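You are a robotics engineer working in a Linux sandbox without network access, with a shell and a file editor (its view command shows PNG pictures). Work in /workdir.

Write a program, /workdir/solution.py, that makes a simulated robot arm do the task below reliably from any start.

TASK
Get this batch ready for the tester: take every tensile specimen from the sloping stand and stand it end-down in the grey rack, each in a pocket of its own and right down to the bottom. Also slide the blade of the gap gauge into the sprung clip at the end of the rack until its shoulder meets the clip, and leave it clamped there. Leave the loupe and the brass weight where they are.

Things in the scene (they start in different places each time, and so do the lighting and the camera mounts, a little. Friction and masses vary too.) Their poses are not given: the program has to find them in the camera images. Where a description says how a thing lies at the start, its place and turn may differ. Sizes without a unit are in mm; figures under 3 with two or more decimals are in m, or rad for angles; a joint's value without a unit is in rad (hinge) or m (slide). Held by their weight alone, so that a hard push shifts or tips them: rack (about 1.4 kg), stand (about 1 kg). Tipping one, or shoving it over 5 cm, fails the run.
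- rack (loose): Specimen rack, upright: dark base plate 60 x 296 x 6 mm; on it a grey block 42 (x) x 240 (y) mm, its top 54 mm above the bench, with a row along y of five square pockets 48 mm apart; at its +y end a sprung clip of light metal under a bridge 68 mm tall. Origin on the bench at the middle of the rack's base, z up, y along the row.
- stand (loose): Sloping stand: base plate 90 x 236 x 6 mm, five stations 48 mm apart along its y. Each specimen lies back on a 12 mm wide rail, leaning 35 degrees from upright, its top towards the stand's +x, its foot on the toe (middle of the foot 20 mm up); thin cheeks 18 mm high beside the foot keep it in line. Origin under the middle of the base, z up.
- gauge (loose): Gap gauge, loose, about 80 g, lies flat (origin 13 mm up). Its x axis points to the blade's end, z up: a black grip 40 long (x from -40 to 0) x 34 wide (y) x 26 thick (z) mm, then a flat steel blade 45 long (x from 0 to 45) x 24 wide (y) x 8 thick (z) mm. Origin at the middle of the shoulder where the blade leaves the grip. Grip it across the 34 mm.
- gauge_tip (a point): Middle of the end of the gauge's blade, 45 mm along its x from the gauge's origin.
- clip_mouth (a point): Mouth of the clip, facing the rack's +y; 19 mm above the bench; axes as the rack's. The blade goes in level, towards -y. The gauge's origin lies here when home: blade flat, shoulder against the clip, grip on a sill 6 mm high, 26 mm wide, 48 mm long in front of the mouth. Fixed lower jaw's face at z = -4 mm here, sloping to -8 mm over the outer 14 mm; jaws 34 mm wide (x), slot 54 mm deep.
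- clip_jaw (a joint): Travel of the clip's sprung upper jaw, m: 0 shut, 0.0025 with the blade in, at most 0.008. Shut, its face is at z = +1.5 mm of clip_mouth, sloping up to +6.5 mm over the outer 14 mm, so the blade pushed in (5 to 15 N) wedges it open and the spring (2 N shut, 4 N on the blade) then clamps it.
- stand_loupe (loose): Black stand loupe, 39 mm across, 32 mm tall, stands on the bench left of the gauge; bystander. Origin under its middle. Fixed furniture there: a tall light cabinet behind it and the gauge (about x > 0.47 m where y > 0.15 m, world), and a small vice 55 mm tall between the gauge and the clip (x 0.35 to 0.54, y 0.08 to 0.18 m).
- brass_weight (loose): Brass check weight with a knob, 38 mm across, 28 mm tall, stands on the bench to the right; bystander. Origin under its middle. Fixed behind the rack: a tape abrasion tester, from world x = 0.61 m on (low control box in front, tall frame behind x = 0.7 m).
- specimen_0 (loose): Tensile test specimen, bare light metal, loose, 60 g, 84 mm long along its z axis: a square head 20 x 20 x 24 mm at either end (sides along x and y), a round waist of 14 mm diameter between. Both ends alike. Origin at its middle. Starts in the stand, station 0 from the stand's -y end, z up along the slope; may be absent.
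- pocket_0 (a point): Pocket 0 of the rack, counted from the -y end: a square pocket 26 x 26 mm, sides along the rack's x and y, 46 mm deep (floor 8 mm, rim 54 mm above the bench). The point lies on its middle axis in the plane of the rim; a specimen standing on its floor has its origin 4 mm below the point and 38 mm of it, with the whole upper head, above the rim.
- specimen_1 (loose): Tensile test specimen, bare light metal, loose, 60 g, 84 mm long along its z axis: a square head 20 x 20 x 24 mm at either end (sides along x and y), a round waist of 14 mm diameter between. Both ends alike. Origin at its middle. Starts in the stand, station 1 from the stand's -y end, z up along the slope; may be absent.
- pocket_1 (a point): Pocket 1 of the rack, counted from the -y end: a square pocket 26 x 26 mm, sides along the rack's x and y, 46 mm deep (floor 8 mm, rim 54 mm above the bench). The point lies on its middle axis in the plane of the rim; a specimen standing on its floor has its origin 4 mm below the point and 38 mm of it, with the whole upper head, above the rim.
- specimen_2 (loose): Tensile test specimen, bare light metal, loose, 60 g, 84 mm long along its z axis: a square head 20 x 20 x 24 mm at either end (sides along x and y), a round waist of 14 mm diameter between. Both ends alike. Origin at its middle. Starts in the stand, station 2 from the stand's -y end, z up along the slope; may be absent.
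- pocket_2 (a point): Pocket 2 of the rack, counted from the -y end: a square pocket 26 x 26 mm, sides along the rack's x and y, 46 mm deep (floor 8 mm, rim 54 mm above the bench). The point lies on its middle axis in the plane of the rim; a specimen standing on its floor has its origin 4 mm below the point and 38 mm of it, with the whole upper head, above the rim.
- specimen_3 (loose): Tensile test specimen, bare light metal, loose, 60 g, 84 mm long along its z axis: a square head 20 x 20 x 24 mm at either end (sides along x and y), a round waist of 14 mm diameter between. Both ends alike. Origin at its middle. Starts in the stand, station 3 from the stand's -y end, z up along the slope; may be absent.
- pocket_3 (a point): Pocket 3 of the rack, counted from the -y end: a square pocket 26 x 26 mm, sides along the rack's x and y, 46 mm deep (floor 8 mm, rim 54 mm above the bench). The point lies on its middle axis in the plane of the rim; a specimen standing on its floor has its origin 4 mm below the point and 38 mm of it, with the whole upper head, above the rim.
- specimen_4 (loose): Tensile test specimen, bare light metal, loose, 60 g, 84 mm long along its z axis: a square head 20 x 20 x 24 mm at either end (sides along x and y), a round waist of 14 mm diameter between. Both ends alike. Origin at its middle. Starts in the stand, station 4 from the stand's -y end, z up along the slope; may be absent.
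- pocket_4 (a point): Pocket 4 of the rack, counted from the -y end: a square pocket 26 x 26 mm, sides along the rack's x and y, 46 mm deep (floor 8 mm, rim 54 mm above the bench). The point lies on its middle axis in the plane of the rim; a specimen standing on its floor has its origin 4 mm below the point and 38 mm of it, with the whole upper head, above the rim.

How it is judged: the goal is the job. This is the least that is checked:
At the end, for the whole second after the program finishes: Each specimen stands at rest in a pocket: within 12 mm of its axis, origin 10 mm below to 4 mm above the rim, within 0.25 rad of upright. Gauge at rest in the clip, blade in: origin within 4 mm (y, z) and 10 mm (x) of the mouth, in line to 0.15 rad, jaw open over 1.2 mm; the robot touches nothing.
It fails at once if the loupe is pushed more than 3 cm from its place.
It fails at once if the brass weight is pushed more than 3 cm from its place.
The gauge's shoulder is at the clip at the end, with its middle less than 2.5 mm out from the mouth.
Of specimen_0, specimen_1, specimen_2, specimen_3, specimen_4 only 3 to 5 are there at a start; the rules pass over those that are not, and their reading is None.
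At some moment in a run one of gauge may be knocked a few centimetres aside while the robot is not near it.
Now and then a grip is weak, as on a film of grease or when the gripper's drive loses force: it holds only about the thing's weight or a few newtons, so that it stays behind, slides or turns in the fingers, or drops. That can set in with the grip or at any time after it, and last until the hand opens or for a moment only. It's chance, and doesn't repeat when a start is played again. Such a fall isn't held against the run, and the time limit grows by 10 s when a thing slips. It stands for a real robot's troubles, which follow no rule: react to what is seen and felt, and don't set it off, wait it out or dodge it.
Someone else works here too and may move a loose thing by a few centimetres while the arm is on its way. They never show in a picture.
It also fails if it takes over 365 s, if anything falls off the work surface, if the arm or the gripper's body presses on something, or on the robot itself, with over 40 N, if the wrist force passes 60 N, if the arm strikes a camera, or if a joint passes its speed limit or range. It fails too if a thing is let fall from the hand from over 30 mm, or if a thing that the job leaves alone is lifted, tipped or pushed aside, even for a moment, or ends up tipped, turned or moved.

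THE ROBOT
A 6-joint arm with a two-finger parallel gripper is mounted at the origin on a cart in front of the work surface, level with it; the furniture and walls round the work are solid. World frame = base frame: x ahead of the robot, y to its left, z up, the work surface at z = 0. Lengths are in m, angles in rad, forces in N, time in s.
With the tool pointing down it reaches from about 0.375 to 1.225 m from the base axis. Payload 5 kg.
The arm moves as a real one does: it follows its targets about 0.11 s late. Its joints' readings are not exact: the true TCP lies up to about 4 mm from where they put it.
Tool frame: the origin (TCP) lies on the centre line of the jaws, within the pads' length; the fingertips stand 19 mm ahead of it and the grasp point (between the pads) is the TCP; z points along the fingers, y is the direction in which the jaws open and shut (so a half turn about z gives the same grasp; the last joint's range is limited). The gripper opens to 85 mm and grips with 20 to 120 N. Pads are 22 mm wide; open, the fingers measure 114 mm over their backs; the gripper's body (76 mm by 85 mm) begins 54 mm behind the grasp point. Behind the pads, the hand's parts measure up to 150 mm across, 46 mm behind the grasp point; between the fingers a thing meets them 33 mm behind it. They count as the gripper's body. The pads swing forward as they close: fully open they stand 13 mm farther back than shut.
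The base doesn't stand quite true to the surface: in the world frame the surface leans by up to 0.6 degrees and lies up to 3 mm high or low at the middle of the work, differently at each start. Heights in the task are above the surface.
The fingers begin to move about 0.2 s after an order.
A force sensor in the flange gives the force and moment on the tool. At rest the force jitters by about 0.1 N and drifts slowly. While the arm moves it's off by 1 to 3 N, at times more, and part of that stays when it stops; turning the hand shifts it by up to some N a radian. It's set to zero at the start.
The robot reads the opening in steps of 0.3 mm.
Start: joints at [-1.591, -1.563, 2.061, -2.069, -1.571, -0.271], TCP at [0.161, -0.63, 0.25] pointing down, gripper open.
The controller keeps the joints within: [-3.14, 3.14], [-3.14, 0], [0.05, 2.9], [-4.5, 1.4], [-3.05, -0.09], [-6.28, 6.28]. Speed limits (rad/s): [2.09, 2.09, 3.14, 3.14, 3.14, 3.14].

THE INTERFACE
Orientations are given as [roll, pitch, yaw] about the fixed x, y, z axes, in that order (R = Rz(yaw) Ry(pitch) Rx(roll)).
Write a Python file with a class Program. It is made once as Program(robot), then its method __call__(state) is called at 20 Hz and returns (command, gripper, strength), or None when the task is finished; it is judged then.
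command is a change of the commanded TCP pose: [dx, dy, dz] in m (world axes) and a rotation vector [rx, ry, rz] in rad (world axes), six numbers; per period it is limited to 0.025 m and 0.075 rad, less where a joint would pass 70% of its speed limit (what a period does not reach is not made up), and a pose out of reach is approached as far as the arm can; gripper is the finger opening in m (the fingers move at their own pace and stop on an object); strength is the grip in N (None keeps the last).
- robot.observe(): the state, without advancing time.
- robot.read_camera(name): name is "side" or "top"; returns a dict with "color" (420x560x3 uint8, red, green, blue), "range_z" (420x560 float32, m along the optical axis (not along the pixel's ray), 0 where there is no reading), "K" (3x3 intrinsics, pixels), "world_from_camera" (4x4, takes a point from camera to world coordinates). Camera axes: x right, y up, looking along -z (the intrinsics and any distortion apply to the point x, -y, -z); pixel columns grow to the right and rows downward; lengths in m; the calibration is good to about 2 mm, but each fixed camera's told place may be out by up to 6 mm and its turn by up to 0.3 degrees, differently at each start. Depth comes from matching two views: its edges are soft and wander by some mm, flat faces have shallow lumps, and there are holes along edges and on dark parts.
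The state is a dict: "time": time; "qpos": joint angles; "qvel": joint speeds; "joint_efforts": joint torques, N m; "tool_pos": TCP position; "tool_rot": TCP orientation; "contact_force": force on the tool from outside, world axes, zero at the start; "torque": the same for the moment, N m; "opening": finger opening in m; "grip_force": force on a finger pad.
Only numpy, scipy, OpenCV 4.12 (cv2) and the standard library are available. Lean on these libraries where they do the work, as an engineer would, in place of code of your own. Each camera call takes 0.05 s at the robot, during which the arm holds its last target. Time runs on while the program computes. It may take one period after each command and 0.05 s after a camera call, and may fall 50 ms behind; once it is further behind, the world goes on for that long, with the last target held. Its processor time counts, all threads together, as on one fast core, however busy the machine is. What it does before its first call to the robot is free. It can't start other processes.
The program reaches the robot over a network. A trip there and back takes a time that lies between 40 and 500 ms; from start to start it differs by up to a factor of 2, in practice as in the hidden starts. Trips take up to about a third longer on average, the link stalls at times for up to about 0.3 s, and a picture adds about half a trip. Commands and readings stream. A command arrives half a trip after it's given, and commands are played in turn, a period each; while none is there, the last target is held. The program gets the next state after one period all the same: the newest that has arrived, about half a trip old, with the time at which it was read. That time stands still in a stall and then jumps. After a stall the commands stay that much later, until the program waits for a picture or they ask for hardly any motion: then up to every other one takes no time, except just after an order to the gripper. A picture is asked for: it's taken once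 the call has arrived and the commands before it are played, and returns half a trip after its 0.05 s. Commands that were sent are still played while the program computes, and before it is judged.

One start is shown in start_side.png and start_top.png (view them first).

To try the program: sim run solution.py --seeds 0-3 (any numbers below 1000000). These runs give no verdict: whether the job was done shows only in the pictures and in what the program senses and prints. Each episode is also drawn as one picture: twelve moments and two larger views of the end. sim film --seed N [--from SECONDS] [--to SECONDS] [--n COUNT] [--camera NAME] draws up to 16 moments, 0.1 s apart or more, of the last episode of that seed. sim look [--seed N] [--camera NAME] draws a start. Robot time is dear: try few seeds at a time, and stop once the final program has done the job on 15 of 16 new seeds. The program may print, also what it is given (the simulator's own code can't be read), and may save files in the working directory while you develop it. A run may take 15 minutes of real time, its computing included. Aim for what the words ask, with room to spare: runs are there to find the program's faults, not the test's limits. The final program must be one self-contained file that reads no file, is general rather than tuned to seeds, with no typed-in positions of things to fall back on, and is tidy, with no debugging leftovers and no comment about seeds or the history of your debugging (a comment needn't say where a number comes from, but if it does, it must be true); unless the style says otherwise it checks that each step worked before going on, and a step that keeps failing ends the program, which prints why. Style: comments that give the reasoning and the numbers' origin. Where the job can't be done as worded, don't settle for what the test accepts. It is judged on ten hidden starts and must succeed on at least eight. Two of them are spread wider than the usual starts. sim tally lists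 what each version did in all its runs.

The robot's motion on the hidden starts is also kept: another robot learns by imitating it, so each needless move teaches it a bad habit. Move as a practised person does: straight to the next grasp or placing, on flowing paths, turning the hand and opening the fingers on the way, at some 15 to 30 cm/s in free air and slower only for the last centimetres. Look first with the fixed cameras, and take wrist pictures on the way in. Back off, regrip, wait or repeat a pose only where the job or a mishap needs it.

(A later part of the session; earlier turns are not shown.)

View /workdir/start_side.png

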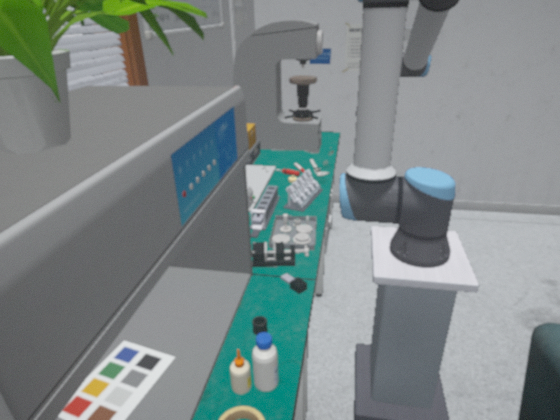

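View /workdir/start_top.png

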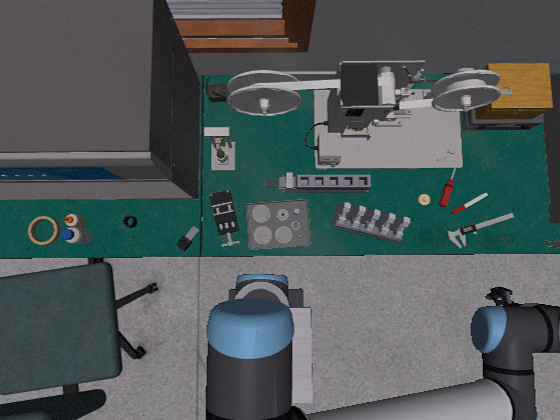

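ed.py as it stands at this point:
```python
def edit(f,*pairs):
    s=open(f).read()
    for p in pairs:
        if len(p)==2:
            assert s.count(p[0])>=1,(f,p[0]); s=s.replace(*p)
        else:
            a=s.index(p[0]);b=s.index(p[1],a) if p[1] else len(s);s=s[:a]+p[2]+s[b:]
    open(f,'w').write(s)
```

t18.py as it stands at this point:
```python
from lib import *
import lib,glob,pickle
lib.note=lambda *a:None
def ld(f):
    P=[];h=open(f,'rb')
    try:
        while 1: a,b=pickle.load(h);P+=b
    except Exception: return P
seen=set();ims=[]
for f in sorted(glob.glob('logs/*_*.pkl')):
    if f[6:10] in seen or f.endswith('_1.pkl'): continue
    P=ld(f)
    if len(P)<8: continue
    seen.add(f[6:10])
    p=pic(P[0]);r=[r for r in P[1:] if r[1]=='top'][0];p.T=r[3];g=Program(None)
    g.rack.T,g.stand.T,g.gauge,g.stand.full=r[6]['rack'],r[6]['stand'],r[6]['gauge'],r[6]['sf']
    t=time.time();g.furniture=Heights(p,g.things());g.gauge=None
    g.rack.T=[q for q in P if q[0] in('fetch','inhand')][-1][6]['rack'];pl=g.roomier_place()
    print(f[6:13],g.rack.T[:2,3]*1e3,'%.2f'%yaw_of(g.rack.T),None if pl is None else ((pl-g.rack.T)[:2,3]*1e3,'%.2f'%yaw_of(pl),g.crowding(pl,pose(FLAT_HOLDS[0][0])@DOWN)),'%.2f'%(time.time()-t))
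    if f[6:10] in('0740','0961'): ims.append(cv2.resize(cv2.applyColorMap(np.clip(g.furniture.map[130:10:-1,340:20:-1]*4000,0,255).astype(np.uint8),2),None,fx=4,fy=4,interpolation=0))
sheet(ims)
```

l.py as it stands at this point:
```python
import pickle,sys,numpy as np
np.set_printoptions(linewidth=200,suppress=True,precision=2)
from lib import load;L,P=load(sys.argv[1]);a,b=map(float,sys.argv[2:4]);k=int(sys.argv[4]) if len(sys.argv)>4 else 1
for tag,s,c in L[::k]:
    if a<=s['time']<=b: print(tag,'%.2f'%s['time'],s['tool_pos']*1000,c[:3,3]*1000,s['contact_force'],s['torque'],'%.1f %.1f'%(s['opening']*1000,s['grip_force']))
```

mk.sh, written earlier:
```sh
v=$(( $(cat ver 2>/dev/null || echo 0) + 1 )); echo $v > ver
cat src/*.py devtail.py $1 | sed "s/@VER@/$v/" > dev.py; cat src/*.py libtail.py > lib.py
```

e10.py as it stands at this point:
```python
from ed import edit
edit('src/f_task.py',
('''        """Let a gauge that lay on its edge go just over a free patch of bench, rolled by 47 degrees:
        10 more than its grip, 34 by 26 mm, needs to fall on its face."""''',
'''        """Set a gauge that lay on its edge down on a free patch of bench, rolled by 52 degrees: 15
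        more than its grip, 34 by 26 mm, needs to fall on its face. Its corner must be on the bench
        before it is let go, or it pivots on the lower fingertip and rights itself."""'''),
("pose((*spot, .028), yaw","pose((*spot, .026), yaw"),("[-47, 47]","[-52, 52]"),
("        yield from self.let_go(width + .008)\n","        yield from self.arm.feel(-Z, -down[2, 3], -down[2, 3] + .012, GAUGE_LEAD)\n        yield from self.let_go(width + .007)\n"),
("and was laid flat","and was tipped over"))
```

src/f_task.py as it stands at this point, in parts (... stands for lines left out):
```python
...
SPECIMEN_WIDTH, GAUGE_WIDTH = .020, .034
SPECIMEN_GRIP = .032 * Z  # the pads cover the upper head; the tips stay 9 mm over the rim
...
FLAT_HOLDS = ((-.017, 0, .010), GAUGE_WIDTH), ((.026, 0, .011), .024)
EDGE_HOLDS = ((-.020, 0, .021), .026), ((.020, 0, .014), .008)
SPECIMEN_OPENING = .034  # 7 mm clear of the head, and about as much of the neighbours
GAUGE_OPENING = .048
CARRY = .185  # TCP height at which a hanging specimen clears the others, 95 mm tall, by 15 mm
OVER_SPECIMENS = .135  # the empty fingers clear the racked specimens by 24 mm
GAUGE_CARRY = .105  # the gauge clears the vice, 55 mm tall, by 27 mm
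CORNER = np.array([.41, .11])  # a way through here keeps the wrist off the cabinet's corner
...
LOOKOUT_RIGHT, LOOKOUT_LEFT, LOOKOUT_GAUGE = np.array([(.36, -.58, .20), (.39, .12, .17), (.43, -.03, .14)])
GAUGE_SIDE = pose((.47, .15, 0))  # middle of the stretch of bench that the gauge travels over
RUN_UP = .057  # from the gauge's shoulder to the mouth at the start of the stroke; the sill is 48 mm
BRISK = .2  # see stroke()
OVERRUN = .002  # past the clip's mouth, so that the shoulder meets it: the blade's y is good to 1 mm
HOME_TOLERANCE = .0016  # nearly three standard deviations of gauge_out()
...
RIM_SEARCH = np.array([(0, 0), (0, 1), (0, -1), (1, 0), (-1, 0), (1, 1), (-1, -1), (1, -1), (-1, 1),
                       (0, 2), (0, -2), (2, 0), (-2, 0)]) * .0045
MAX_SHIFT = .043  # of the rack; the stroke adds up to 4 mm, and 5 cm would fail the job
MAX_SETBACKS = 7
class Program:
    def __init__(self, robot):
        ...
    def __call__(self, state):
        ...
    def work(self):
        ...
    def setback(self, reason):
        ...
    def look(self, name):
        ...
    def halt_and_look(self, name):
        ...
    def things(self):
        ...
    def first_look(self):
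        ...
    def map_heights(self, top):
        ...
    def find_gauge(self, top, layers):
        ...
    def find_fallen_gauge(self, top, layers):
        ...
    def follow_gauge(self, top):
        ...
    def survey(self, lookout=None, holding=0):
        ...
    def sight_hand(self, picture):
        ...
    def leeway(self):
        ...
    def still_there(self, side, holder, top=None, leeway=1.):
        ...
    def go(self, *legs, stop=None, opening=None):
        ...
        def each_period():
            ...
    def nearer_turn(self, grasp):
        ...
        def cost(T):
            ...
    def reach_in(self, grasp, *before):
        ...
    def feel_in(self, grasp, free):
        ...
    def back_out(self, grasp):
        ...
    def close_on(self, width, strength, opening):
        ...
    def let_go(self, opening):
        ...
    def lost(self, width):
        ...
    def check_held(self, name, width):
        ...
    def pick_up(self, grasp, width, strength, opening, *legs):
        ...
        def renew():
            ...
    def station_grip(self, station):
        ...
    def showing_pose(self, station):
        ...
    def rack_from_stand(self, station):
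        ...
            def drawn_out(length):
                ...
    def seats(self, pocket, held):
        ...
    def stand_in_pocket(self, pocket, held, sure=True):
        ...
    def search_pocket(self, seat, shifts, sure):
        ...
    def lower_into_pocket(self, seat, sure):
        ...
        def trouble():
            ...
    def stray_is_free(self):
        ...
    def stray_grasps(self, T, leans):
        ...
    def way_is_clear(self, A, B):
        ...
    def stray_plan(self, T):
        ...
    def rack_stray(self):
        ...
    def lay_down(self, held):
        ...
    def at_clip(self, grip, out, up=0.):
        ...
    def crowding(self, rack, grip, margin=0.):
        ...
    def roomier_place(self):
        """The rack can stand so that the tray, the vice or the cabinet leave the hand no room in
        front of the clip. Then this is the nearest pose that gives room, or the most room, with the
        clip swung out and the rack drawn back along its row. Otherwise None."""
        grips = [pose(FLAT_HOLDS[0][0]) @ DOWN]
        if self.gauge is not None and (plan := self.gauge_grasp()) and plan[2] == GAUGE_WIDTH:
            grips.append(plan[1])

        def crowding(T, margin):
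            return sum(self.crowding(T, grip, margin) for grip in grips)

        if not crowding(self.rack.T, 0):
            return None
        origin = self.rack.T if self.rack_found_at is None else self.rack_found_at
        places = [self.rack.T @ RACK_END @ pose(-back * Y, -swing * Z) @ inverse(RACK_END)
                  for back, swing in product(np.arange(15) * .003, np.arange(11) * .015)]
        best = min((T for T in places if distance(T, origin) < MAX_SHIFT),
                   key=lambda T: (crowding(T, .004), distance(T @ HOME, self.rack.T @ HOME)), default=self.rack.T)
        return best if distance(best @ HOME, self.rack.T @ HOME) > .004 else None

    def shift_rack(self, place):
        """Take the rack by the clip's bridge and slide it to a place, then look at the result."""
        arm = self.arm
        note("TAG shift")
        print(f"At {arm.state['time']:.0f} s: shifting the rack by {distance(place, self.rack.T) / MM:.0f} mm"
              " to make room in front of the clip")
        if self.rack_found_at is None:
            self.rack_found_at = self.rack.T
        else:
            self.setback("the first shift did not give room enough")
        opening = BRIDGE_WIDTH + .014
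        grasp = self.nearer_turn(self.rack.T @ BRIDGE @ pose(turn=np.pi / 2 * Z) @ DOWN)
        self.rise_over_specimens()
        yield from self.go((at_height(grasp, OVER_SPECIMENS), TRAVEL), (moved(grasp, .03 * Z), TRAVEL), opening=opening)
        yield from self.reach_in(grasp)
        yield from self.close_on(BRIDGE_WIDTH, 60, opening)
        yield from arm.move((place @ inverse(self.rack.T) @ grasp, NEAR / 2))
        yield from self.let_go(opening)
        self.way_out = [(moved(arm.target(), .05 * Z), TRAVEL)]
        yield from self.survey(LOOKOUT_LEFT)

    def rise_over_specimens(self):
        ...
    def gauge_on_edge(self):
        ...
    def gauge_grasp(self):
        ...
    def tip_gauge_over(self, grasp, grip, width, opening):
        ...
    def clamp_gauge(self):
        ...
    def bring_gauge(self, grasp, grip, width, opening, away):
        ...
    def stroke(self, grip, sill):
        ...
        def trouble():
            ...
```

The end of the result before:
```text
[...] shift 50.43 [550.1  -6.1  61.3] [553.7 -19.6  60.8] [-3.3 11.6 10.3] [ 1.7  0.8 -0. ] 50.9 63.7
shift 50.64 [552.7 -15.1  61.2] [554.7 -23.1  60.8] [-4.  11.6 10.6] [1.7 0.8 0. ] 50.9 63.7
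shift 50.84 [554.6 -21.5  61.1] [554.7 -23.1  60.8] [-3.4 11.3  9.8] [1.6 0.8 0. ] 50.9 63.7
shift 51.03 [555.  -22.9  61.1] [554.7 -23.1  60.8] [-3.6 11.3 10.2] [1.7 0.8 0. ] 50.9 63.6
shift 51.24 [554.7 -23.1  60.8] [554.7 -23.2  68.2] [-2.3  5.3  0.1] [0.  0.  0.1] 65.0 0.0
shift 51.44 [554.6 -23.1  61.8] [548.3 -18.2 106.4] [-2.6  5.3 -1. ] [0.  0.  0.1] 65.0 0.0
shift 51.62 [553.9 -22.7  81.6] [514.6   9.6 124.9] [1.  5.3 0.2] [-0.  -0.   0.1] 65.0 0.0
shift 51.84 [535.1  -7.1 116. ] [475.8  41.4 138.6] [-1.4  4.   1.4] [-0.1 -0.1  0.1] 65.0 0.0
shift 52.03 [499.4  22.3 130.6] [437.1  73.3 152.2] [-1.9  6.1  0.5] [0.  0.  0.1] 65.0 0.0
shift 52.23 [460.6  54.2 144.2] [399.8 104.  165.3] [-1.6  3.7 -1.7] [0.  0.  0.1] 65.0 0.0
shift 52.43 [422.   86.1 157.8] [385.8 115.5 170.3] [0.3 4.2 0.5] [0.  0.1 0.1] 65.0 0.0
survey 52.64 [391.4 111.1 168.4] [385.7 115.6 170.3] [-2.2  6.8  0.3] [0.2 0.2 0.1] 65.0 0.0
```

```bash
cd /workdir && export OMP_NUM_THREADS=1 && cat > e18.py <<'E'
from ed import edit
edit('src/f_task.py',
("""        best = min((T for T in places if distance(T, origin) < MAX_SHIFT),
                   key=lambda T: (crowding(T, .004), distance(T @ HOME, self.rack.T @ HOME)), default=self.rack.T)
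""","""        behind = apply(RACK_END, [(x, y, .005) for x in np.linspace(-.034, .034, 18) for y in (0, -.008)])
        places = [T for T in places if distance(T, origin) < MAX_SHIFT and not self.furniture.hits(apply(T, behind))]
        best = min(places, key=lambda T: (crowding(T, .004), distance(T @ HOME, self.rack.T @ HOME)),
                   default=self.rack.T)
"""),
("""clip swung out and the rack drawn back along its row. Otherwise None.""",
 """clip swung out and the rack drawn back along its row, short of whatever stands behind it.
        Otherwise None."""),
("slide it to a place, then look at the result.","slide it to a place; check it on the way to the gauge."),
("""        self.way_out = [(moved(arm.target(), .05 * Z), TRAVEL)]
        yield from self.survey(LOOKOUT_LEFT)
""","""        self.rack.T, self.way_out = place, [(moved(arm.target(), .05 * Z), TRAVEL)]
        yield from self.go((at_point(arm.target(), LOOKOUT_LEFT), TRAVEL))
        if self.rack.follow((yield from self.halt_and_look("top")), 0) is None:
            raise Mishap("the rack is not where it was slid to")
"""))
E
python3 e18.py && sh mk.sh && python3 t18.py | grep -v None; sim run dev.py --seeds 304,203 2>&1 | cut -c1-200 | tail -120
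```

```text
0740_23 [ 536.  -335.5] 0.04 (array([  9.4, -11.9]), '-0.02', 0) 0.07
0961_20 [ 550.6 -117.2] 0.01 (array([  4.6, -24. ]), '-0.02', 0) 0.06
3105_25 [547.9 -98.1] 0.01 (array([  6.9, -42.1]), '-0.04', 3) 0.06
4498_23 [ 525.4 -355.2] 0.04 (array([ 13.8, -12.1]), '-0.05', 0) 0.07
6934_5. [ 549.1 -242.6] 0.04 (array([4.4, 0.1]), '0.01', 0) 0.06
seed 304: ran (78.99 s, 1.99 s of it while the program computed)
  peaks (forces smoothed over 0.04 s; joint_speed as a share of its limit): {'wrist_N': 23.93, 'joint_speed': 0.31}
  printed:
    /workdir/logs/r0740_26.pkl
    0.2 locate stand [ 407.88 -389.54] -0.135 0.185 1.000 {0, 2, 3, 4}
    0.2 locate rack [ 536.01 -335.53] 0.039 0.188 1.000 set()
    0.2 gauge [377.13 418.17] -0.563 0.146 1.000 0.686
    33.9 gauge grasp 0.000 0.034 0 0.014
    At 34 s: shifting the rack by 15 mm to make room in front of the clip
    41.0 locate rack [ 545.6  -346.87] -0.020 0.238 1.000 {0, 1, 2, 3}
    41.0 gauge grasp 0.000 0.034 0 0.014
    41.0 gauge grasp 0.000 0.034 0 0.014
    64.7 touch True 8.393 True
    At 65 s: the gauge may not sit true in the hand, and was put down
    67.4 locate rack [ 545.6  -346.92] -0.021 0.394 1.000 {0, 1, 2, 3}
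    67.4 locate stand [ 408.25 -389.45] -0.139 0.161 1.000 set()
    67.4 gauge out 15.700 18.209
    67.4 gauge [ 549.76 -133.1 ] -1.584 0.238 1.000 1.217
    67.4 edge 348.259 506.529
    67.4 gauge grasp 0.000 0.034 0 0.014
    67.4 gauge grasp 0.000 0.034 0 0.014
    73.2 touch True 0.143 False
    77.2 locate rack [ 545.64 -349.22] -0.019 0.322 1.000 {0, 1, 2, 3}
    77.2 locate stand [ 408.24 -389.47] -0.139 0.159 1.000 set()
    77.2 gauge out 0.600 1.616
    Done: 4 specimens in the rack, the gauge in the clip.
seed 203: ran (83.03 s, 10.55 s of it while the program computed)
  peaks (forces smoothed over 0.04 s; joint_speed as a share of its limit): {'wrist_N': 30.61, 'joint_speed': 0.41}; upsets: ['rack was moved 23 mm at 8.4 s', 'gauge knocked at 24.2 s']
  printed:
    /workdir/logs/r0961_26.pkl
    0.2 locate stand [ 412.51 -387.49] -0.062 0.243 1.000 {1, 2, 3, 4}
    0.2 locate rack [ 561.61 -137.15] 0.008 0.187 1.000 set()
    0.2 gauge [431.72 387.04] 0.477 0.242 1.000 2.036
    At 9 s: the specimen did not go in
    9.8 locate rack [ 550.53 -117.14] 0.009 0.279 0.654 set()
    11.4 locate rack [ 550.56 -117.07] 0.009 0.267 0.679 set()
    16.4 locate rack [ 550.37 -116.97] 0.005 0.275 1.000 {0}
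    20.7 locate rack [ 550.56 -117.13] 0.008 0.239 0.441 {0}
    At 21 s: the specimen's foot is 15 mm off in the hand
    22.2 locate rack [ 550.5  -117.15] 0.009 0.302 0.517 {0}
    30.2 locate rack [ 544.43 -117.86] -0.032 0.364 1.000 {0, 1}
    44.8 gauge [464.43 429.64] 0.584 0.320 1.000 -0.061
    45.0 gauge grasp 0.000 0.034 -0.240 0.014
    At 45 s: shifting the rack by 30 mm to make room in front of the clip
    51.7 locate rack [ 544.95 -148.04] -0.042 0.382 1.000 {0, 1, 2, 3}
    51.7 gauge grasp 0.000 0.034 -0.240 0.014
    51.7 gauge grasp 0.000 0.034 -0.240 0.014
    59.1 sag 3.970 7.000
    61.1 touch True 0.582 False
    64.7 locate rack [ 545.13 -149.49] -0.042 0.412 1.000 {0, 2, 3}
    64.7 locate stand [ 413.1  -386.93] -0.068 0.224 1.000 set()
    64.7 gauge out -0.100 -3.311
    The fallen specimen is out of the fingers' reach for now
    At 65 s: a specimen is missing or out of the fingers' reach
    69.3 locate rack [ 545.15 -149.48] -0.043 0.410 1.000 {0, 2, 3}
    69.3 locate stand [ 413.04 -386.91] -0.068 0.220 1.000 set()
    69.3 gauge out -0.200 -2.456
    The fallen specimen is out of the fingers' reach for now
    At 69 s: a specimen is missing or out of the fingers' reach
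    71.3 locate rack [ 545.06 -149.48] -0.042 0.396 1.000 {0, 2, 3}
    71.3 locate stand [ 413.04 -386.89] -0.068 0.223 1.000 set()
    71.3 gauge out -0.100 -2.643
    The fallen specimen is out of the fingers' reach for now
    At 71 s: a specimen is missing or out of the fingers' reach
    73.1 locate rack [ 545.16 -149.49] -0.042 0.409 1.000 {0, 2, 3}
    73.1 locate stand [ 413.1  -386.97] -0.068 0.222 1.000 set()
    73.1 gauge out -0.100 -1.764
    The fallen specimen is out of the fingers' reach for now
    At 73 s: a specimen is missing or out of the fingers' reach
    75.0 locate rack [ 545.16 -149.5 ] -0.042 0.407 1.000 {0, 2, 3}
    75.0 locate stand [ 413.1  -386.95] -0.068 0.221 1.000 set()
    75.0 gauge out -0.100 -1.010
    The fallen specimen is out of the fingers' reach for now
    At 75 s: a specimen is missing or out of the fingers' reach
    76.9 locate rack [ 545.15 -149.49] -0.042 0.410 1.000 {0, 2, 3}
    76.9 locate stand [ 413.11 -386.97] -0.068 0.225 1.000 set()
    76.9 gauge out -0.100 -2.382
    The fallen specimen is out of the fingers' reach for now
    At 77 s: a specimen is missing or out of the fingers' reach
    78.8 locate rack [ 545.12 -149.49] -0.042 0.414 1.000 {0, 2, 3}
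    78.8 locate stand [ 413.16 -387.  ] -0.068 0.225 1.000 set()
    78.8 gauge out -0.200 -2.140
    The fallen specimen is out of the fingers' reach for now
    At 79 s: a specimen is missing or out of the fingers' reach
    80.6 locate rack [ 545.01 -149.49] -0.042 0.401 1.000 {0, 2, 3}
    80.6 locate stand [ 413.11 -386.98] -0.068 0.221 1.000 set()
    80.6 gauge out -0.200 -1.386
    The fallen specimen is out of the fingers' reach for now
    At 81 s: a specimen is missing or out of the fingers' reach
    Stopped: a specimen is missing or out of the fingers' reach, after 7 other setbacks with no progress
seed 203 drawn, picture: /workdir/pics/film_82_203.png
seed 304 drawn, picture: /workdir/pics/film_82_304.png
2 run
```

```bash
cd /workdir && export OMP_NUM_THREADS=1 && awk '$1>13 && $1<32' logs/r0961_26.txt | cut -c1-160; grep -n stray logs/r0961_26.txt | head -8; python3 l.py 0961_26 17 29 2; sim film --seed 203 --from 18 --to 29 --n 12
```

View /workdir/pics/film_82_203.png

```text
14.3 TAG fetch 2
16.0 hand side [ 1.28  0.34 -0.43] 0.337 0.861
16.0    in_place [-0.89  0.13 -0.47] 0.292 1.000
16.0    in_place [-4.17 -0.56 -0.67] 0.389 0.767
16.4 locate rack [ 550.37 -116.97] 0.005 0.275 1.000 {0}
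17.4 TAG carry
18.0 gripped 19.584 25.913
19.8 TAG inhand True
20.4 hand side [-1.18 -0.44  0.46] 0.337 0.770
20.4    in_place [-4.07 -0.56 -0.63] 0.365 0.765
20.7 locate rack [ 550.56 -117.13] 0.008 0.239 0.441 {0}
20.7    hang 10.625 -0.380 12 2
21.4 TAG inhand True
21.9 hand side [0.5  0.06 0.11] 0.329 0.537
21.9    in_place [-4.38 -0.59 -0.7 ] 0.342 0.757
22.2 locate rack [ 550.5  -117.15] 0.009 0.302 0.517 {0}
22.2    hang 7.330 6.779 2 2
22.2 TAG insert
27.7 TAG fetch 3
29.8 hand side [ 1.23  0.49 -0.81] 0.454 0.862
29.8    in_place [-1.21  0.29 -0.88] 0.300 1.000
29.8    in_place [-0.78 -2.84  4.7 ] 0.934 0.749
30.2 locate rack [ 544.43 -117.86] -0.032 0.364 1.000 {0, 1}
30.2    in_place [-2.72 -0.69  0.16] 0.382 0.761
31.2 TAG carry
31.7 gripped 19.584 25.833
116:64.7    stray 151 -220.713 [ 623.72 -160.82    9.62] [10.52 88.58] 80
117:64.7    stray 151 -220.301 [ 623.76 -161.      9.99] [191.1   92.17] 67
118:64.7    stray 151 -220.696 [ 623.5 -160.8    9.5] [10.78 88.8 ] 69
119:64.7    stray 61 -89.048 [551.26  -6.77  42.43] [262.41  64.82] 79
120:64.7    stray 61 -89.733 [554.57  -6.6   42.79] [263.63  61.34] 94
121:64.7    stray 61 -92.700 [548.69  -7.99  42.49] [252.54  62.67] 108
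122:64.7    stray 44 -46.135 [543.93 -47.18  37.22] [53.27 40.27] 86
123:64.7    stray 44 -45.363 [543.93 -47.84  37.  ] [53.7  41.61] 97
fetch 17.02 [ 462.6 -394.2  122.5] [ 440.5 -392.9   92. ] [ 3.3 -1.3  1. ] [-0.  -1.1 -0.1] 34.0 0.0
fetch 17.12 [ 460.9 -394.2  120.3] [ 436.6 -392.6   86.4] [ 3.4 -1.5  0.7] [-0.  -1.1 -0.1] 34.0 0.0
fetch 17.23 [ 456.1 -393.8  114. ] [ 435.  -392.6   84.2] [ 2.2 -1.9  0.9] [-0.  -1.1 -0.1] 34.0 0.0
fetch 17.32 [ 451.  -393.5  106.9] [ 434.9 -392.5   83.9] [ 2.9 -1.3 -0.1] [-0.  -1.1 -0.1] 34.0 0.0
carry 17.43 [ 445.8 -393.2   99.6] [ 434.9 -392.5   83.9] [ 2.4 -2.  -1.3] [-0.  -1.1 -0.1] 34.0 0.0
carry 17.52 [ 440.9 -392.9   92.5] [ 434.9 -392.5   83.9] [ 2.9 -0.9 -0.7] [-0.  -1.1 -0.1] 34.0 0.0
carry 17.62 [ 437.4 -392.7   87.5] [ 434.9 -392.5   83.9] [ 2.3 -0.7 -0.8] [-0.  -1.1 -0.1] 34.0 0.0
carry 17.73 [ 435.3 -392.5   84.6] [ 434.9 -392.5   83.9] [ 2.8 -1.3  0. ] [-0.  -1.1 -0.1] 34.0 0.0
carry 17.82 [ 434.9 -392.5   84. ] [ 434.9 -392.5   83.9] [ 2.  -1.7 -0.1] [-0.  -1.1 -0.1] 34.0 0.0
carry 17.93 [ 434.9 -392.5   83.9] [ 434.9 -392.5   83.9] [ 2.3 -1.4 -0. ] [-0.  -1.1 -0.1] 28.0 0.0
carry 18.02 [ 434.9 -392.6   83.9] [ 435.  -392.6   84.1] [ 2.2 -1.3  0.4] [ 0.  -1.  -0.1] 19.6 25.9
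carry 18.12 [ 434.9 -392.6   83.9] [ 436.3 -392.6   86. ] [ 2.  -1.6  0.5] [ 0.  -1.  -0.1] 19.6 25.9
carry 18.22 [ 434.9 -392.6   83.9] [ 440.1 -392.8   91.4] [ 2.4 -1.4  0.3] [ 0.  -1.  -0.1] 19.6 25.9
carry 18.32 [ 434.9 -392.5   83.9] [ 445.7 -393.2   99.4] [ 1.8 -1.5  0.8] [ 0.  -1.  -0.1] 19.6 25.9
carry 18.42 [ 434.9 -392.5   84. ] [ 454.4 -393.7  112. ] [ 2.  -1.6 -1. ] [-0.  -1.1 -0.1] 19.6 25.8
carry 18.52 [ 435.6 -392.5   85. ] [ 467.4 -394.4  130.6] [ 1.4 -1.9 -2.2] [-0.1 -1.2 -0.1] 19.6 25.8
carry 18.62 [ 438.1 -392.7   88.7] [ 482.2 -395.3  151.8] [ 1.3 -1.3 -2.1] [-0.1 -1.2 -0. ] 19.6 24.9
carry 18.72 [ 442.2 -392.9   94.5] [ 496.3 -394.   171.4] [ 0.6 -0.8 -1.9] [-0.1 -1.1 -0. ] 19.6 24.2
carry 18.82 [ 449.  -393.2  104.2] [ 507.2 -383.3  183.4] [ 1.4 -1.1 -1.5] [-0.1 -1.1 -0. ] 19.9 17.1
carry 18.93 [ 460.5 -393.9  120.6] [ 514.3 -361.7  186.5] [ 1.7  0.2 -2.1] [-0.1 -1.1 -0. ] 19.9 16.9
carry 19.02 [ 474.3 -394.9  140.3] [ 520.3 -336.5  186.7] [ 4.1 -1.7 -1.4] [-0.1 -1.1 -0. ] 19.9 16.9
carry 19.12 [ 487.6 -395.   159. ] [ 526.2 -311.1  186.9] [ 2.5 -0.9 -1.7] [-0.2 -1.2  0. ] 19.9 16.9
carry 19.22 [ 500.5 -389.8  175.4] [ 532.  -285.8  187. ] [ 3.1 -2.5 -0.4] [-0.3 -1.2  0.1] 19.9 16.6
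carry 19.32 [ 509.9 -374.6  183.7] [ 537.9 -260.5  187.1] [ 3.8 -2.7 -0.5] [-0.2 -1.1  0. ] 19.9 16.4
carry 19.43 [ 517.2 -349.9  186.2] [ 543.8 -235.2  187.3] [ 0.4 -3.  -0.2] [-0.  -0.9 -0.1] 19.9 16.4
carry 19.52 [ 522.6 -327.   186.6] [ 549.2 -211.8  187.4] [ 2.1 -1.8 -1.8] [ 0.  -0.8 -0.1] 19.9 16.4
carry 19.62 [ 528.5 -301.7  186.8] [ 552.5 -197.5  187.4] [ 5.4 -1.8 -0.2] [ 0.  -0.6 -0.1] 19.9 16.4
carry 19.73 [ 534.9 -274.3  186.9] [ 553.4 -193.8  187.5] [ 2.9 -3.  -0.7] [ 0.  -0.4 -0.1] 19.9 16.4
inhand 19.81 [ 539.8 -253.2  187. ] [ 553.4 -193.7  187.5] [ 4.1 -2.3 -0.8] [ 0.1 -0.3 -0.1] 19.9 16.4
inhand 19.93 [ 546.4 -224.6  187.2] [ 553.4 -193.7  187.5] [ 3.7 -0.1 -1.2] [ 0.2 -0.1 -0.1] 19.9 16.4
inhand 20.89 [ 553.4 -193.7  187.4] [ 553.5 -193.7  187.5] [ 4.1 -1.7 -0.6] [ 0.1  0.1 -0.1] 19.9 16.4
inhand 20.98 [ 553.4 -193.7  187.4] [ 553.8 -193.7  187.4] [ 3.6 -1.7 -0.9] [ 0.1  0.1 -0.1] 19.9 16.5
inhand 21.09 [ 553.4 -193.6  187.4] [ 554.3 -193.7  187.2] [ 3.6 -1.8 -0.8] [ 0.1  0.2 -0.1] 19.9 16.6
inhand 21.19 [ 553.3 -193.6  187.3] [ 554.6 -193.7  187.1] [ 3.  -2.  -0.9] [ 0.1  0.2 -0.1] 19.9 16.6
inhand 21.28 [ 553.4 -193.6  187.1] [ 554.7 -193.7  187.1] [ 3.9 -2.3 -1. ] [ 0.1  0.  -0.1] 19.9 16.6
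inhand 21.39 [ 554.  -193.7  187. ] [ 554.7 -193.7  187.1] [ 3.4 -1.9 -1. ] [ 0.1 -0.2 -0.1] 19.9 16.6
inhand 21.48 [ 554.6 -193.8  187.1] [ 554.7 -193.7  187.1] [ 4.2 -1.1 -1.9] [ 0.1 -0.4 -0.1] 19.9 16.6
insert 22.41 [ 554.6 -193.7  187. ] [ 554.7 -193.7  185.8] [ 3.4 -2.  -0.3] [ 0.1 -0.3 -0.1] 19.9 16.6
insert 22.51 [ 554.6 -193.7  187. ] [ 554.7 -193.7  179.3] [ 3.5 -1.7 -0.6] [ 0.1 -0.4 -0.1] 19.9 16.6
insert 22.61 [ 554.6 -193.7  187. ] [ 554.7 -193.8  167.6] [ 3.6 -1.6 -0.7] [ 0.1 -0.3 -0.1] 19.9 16.6
insert 22.72 [ 554.7 -193.7  185.6] [ 554.7 -193.9  155.3] [ 4.1 -1.7 -0.2] [ 0.1 -0.3 -0.1] 19.9 16.6
insert 22.80 [ 554.8 -193.8  181.5] [ 554.7 -193.9  146.6] [ 3.8 -1.4  1.1] [ 0.1 -0.3 -0.1] 19.9 16.6
insert 22.92 [ 554.8 -193.9  169.8] [ 554.7 -193.9  142.3] [ 3.5 -0.9 -0.3] [ 0.  -0.3 -0.1] 19.9 16.6
insert 23.02 [ 554.7 -193.9  158. ] [ 554.7 -193.9  140.5] [ 3.7 -1.3 -1.3] [ 0.1 -0.3 -0.1] 19.9 16.6
insert 23.11 [ 554.6 -193.8  149.4] [ 554.7 -193.9  140.1] [ 3.1 -1.9 -1.5] [ 0.1 -0.3 -0.1] 19.9 16.6
insert 23.21 [ 554.5 -193.8  143.7] [ 554.7 -193.9  140. ] [ 2.9 -1.5 -1. ] [ 0.1 -0.4 -0.1] 19.9 16.6
insert 23.32 [ 554.6 -193.9  141. ] [ 554.7 -193.9  139. ] [ 3.1 -1.5 -0.7] [ 0.  -0.4 -0.1] 19.9 16.6
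insert 23.41 [ 554.6 -193.9  140.2] [ 554.7 -194.   138.2] [ 3.2 -1.4 -0.5] [ 0.1 -0.4 -0.1] 19.9 16.6
insert 23.52 [ 554.7 -193.9  140. ] [ 554.7 -194.   138. ] [ 3.4 -1.7 -0.6] [ 0.1 -0.3 -0.1] 19.9 16.6
insert 23.60 [ 554.7 -193.9  139.4] [ 554.7 -194.   137.4] [ 3.3 -1.3 -0.6] [ 0.1 -0.3 -0.1] 19.9 16.6
insert 23.71 [ 554.7 -193.9  138.4] [ 554.7 -194.   136.4] [ 3.8 -2.  -0.5] [ 0.1 -0.3 -0.1] 19.9 16.6
insert 23.81 [ 554.7 -193.9  138. ] [ 554.7 -194.   136. ] [ 3.7 -1.3 -0.6] [ 0.1 -0.3 -0.1] 19.9 16.6
insert 23.92 [ 554.7 -193.9  137.5] [ 554.7 -194.   135.5] [ 3.7 -1.3 -0.9] [ 0.1 -0.3 -0.1] 19.9 16.6
insert 24.02 [ 554.7 -193.9  136.6] [ 554.7 -194.   134.6] [ 3.1 -1.1 -0.9] [ 0.1 -0.3 -0.1] 19.9 16.6
insert 24.05 [ 554.7 -193.9  136.4] [ 554.7 -194.   134.4] [ 3.7 -1.2 -0.7] [ 0.1 -0.3 -0.1] 19.9 16.6
insert 24.05 [ 554.7 -193.9  136.4] [ 554.7 -194.   134.4] [ 3.7 -1.2 -0.7] [ 0.1 -0.3 -0.1] 19.9 16.6
insert 24.31 [ 554.7 -193.9  135.1] [ 554.7 -194.   133.1] [ 3.7 -1.7  0. ] [ 0.1 -0.3 -0.1] 19.9 16.6
insert 24.38 [ 554.7 -193.9  135. ] [ 554.7 -194.   133. ] [ 3.1 -1.1 -0.5] [ 0.1 -0.3 -0.1] 19.9 16.6
insert 24.52 [ 554.7 -193.9  134.6] [ 554.7 -194.   132.6] [ 3.2 -1.4 -0.6] [ 0.1 -0.3 -0.1] 19.9 16.6
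insert 24.61 [ 554.7 -194.   133.9] [ 554.7 -194.   131.9] [ 3.4 -1.4 -0.4] [ 0.1 -0.4 -0.1] 19.9 16.6
insert 24.71 [ 554.7 -193.9  133.1] [ 554.7 -194.   131.1] [ 3.4 -1.  -0.7] [ 0.1 -0.3 -0.1] 19.9 16.6
insert 24.82 [ 554.7 -194.   132.7] [ 554.7 -194.   130.7] [ 3.5 -1.7 -0.8] [ 0.  -0.3 -0.1] 19.9 16.6
insert 24.92 [ 554.7 -194.   132.1] [ 554.7 -194.   130.1] [ 3.2 -1.4 -0.5] [ 0.  -0.3 -0.1] 19.9 16.6
insert 25.02 [ 554.7 -194.   131.4] [ 554.7 -194.   129.4] [ 3.6 -1.6 -0.7] [ 0.1 -0.3 -0.1] 19.9 16.6
insert 25.11 [ 554.7 -194.   130.9] [ 554.7 -194.   128.9] [ 3.3 -1.  -0.5] [ 0.1 -0.3 -0.1] 19.9 16.6
insert 25.21 [ 554.7 -194.   130.4] [ 554.7 -194.   128.4] [ 4.  -1.3 -0.1] [ 0.1 -0.3 -0.1] 19.9 16.6
insert 25.30 [ 554.8 -194.   129.9] [ 554.7 -194.   127.9] [ 4.1 -0.9  1.3] [ 0.1 -0.3 -0.1] 19.9 17.1
insert 25.41 [ 554.8 -194.   129.2] [ 554.7 -194.   127.2] [ 4.1 -1.   1.7] [ 0.2 -0.3 -0.1] 19.9 17.5
insert 25.52 [ 554.8 -194.   128.7] [ 554.7 -194.   126.7] [ 3.9 -1.1  1.5] [ 0.2 -0.3 -0.1] 19.9 17.8
insert 25.61 [ 554.8 -194.   128.2] [ 554.7 -194.   126.2] [ 4.3 -1.4  1.8] [ 0.2 -0.3 -0.1] 19.9 18.1
insert 25.71 [ 554.8 -194.   127.6] [ 554.7 -194.   125.6] [ 3.9 -1.   1.8] [ 0.1 -0.3 -0.1] 19.9 18.5
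insert 25.82 [ 554.8 -194.1  127. ] [ 554.7 -194.   125. ] [ 4.3 -1.1  1.5] [ 0.1 -0.3 -0.1] 19.9 18.8
insert 25.92 [ 554.8 -194.1  126.5] [ 554.7 -194.   124.5] [ 4.1 -1.1  2. ] [ 0.2 -0.3 -0.1] 19.9 19.2
insert 26.02 [ 554.8 -194.1  125.9] [ 554.7 -194.   123.9] [ 3.9 -1.3  1.6] [ 0.1 -0.3 -0.1] 19.9 18.8
insert 26.12 [ 554.8 -194.1  125.3] [ 554.7 -194.   123.3] [ 3.8 -1.1  1.6] [ 0.1 -0.3 -0.1] 19.9 17.0
insert 26.21 [ 554.8 -194.1  124.8] [ 554.7 -194.   122.8] [ 4.  -1.3  1.7] [ 0.1 -0.3 -0.1] 19.9 17.0
insert 26.32 [ 554.8 -194.1  124.2] [ 554.7 -194.   122.2] [ 3.7 -1.9  1.6] [ 0.1 -0.4 -0.1] 19.9 16.9
insert 26.42 [ 554.8 -194.1  123.7] [ 554.7 -194.   121.7] [ 4.6 -1.5  1.5] [ 0.1 -0.4 -0.1] 19.9 17.0
insert 26.51 [ 554.8 -194.1  123.2] [ 554.7 -194.   121.2] [ 4.4 -1.5  1.9] [ 0.1 -0.3 -0.1] 19.9 16.9
insert 26.61 [ 554.8 -194.1  122.6] [ 554.7 -194.   120.6] [ 4.5 -0.8  1.8] [ 0.1 -0.4 -0.1] 19.9 17.0
insert 26.71 [ 554.8 -194.1  122.1] [ 554.7 -194.   120.1] [ 3.9 -1.1  2. ] [ 0.1 -0.3 -0.1] 19.9 17.0
insert 26.81 [ 554.8 -194.1  121.5] [ 554.7 -194.   119.8] [ 3.8 -1.1  1.6] [ 0.1 -0.4 -0.1] 19.9 17.0
insert 26.92 [ 554.8 -194.1  120.9] [ 554.7 -194.1  118.3] [ 4.5 -1.   1.1] [ 0.1 -0.4 -0.1] 19.9 17.0
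insert 27.01 [ 554.8 -194.1  120.4] [ 554.7 -194.1  115.6] [ 4.4 -1.2  1.4] [ 0.1 -0.4 -0.1] 19.9 17.0
insert 27.10 [ 554.8 -194.1  120.1] [ 554.7 -194.1  112.6] [ 3.7 -1.5  1.2] [ 0.1 -0.4 -0.1] 19.9 16.9
insert 27.22 [ 555.1 -194.3  119.1] [ 554.7 -194.1  111.1] [ 5.2  1.4 15.9] [ 0.8  0.5 -0.2] 19.9 22.2
insert 27.30 [ 556.  -194.7  118.3] [ 554.7 -194.1  111.1] [ 9.5  2.6 28.3] [ 1.3 -0.  -0.4] 19.9 24.2
insert 27.41 [ 556.8 -195.1  116. ] [ 554.7 -194.1  111.1] [10.8  1.  27.6] [ 0.7 -0.4 -0.2] 19.9 23.5
insert 27.52 [ 556.3 -195.1  113.3] [ 554.7 -194.1  111.1] [ 8.9 -2.1 19.2] [-0.1 -0.3 -0.1] 19.9 22.2
insert 27.62 [ 556.  -194.9  112.6] [ 554.7 -194.1  111.1] [ 4.  -2.2  1.3] [-0.  -0.4 -0.1] 21.2 0.0
fetch 27.72 [ 554.8 -194.1  111.2] [ 554.9 -194.1  111.9] [ 3.5 -2.2 -0.1] [ 0.1 -0.3 -0.1] 33.7 0.0
fetch 27.82 [ 554.7 -194.1  111.1] [ 555.9 -194.1  116.3] [ 3.7 -2.   0.1] [ 0.1 -0.3 -0.1] 34.0 0.0
fetch 27.90 [ 554.7 -194.1  111.1] [ 557.5 -194.   124.3] [ 3.4 -1.7 -0.1] [ 0.1 -0.3 -0.1] 34.0 0.0
fetch 28.01 [ 554.8 -194.   111.6] [ 559.4 -194.   133.1] [ 3.3 -1.6 -0.2] [ 0.1 -0.3 -0.1] 34.0 0.0
fetch 28.12 [ 555.4 -194.   114.8] [ 561.3 -193.9  141.9] [ 4.1 -1.5 -0.7] [ 0.1 -0.3 -0.1] 34.0 0.0
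fetch 28.21 [ 556.7 -193.9  120.7] [ 562.9 -193.8  152.4] [ 2.4 -0.5 -1.3] [ 0.  -0.3 -0.1] 34.0 0.0
fetch 28.32 [ 558.7 -194.   129.8] [ 563.  -195.   167.7] [ 3.5 -0.2 -0.9] [ 0.  -0.3 -0.1] 34.0 0.0
fetch 28.42 [ 560.6 -193.9  138.6] [ 558.  -203.1  178.4] [ 3.2 -1.  -1.1] [ 0.  -0.3 -0.1] 34.0 0.0
fetch 28.52 [ 562.2 -193.8  148.5] [ 547.2 -220.1  176. ] [ 4.2 -2.2 -3.3] [ 0.1 -0.3 -0.1] 34.0 0.0
fetch 28.61 [ 562.7 -194.6  160.7] [ 534.2 -240.7  167.8] [ 3.9 -0.2 -1.8] [ 0.1 -0.4 -0.1] 34.0 0.0
fetch 28.71 [ 560.1 -200.   173.3] [ 521.  -261.4  159.2] [4.7 0.7 1. ] [ 0.2 -0.3 -0.1] 34.0 0.0
fetch 28.82 [ 551.2 -214.6  176.4] [ 507.8 -282.2  150.7] [4.8 0.6 0.7] [ 0.1 -0.4 -0.1] 34.0 0.0
fetch 28.91 [ 540.2 -231.8  171.2] [ 494.7 -302.9  142.2] [ 4.3 -0.4 -1.6] [ 0.1 -0.5 -0.1] 34.0 0.0
picture: /workdir/pics/part_2_203.png
```

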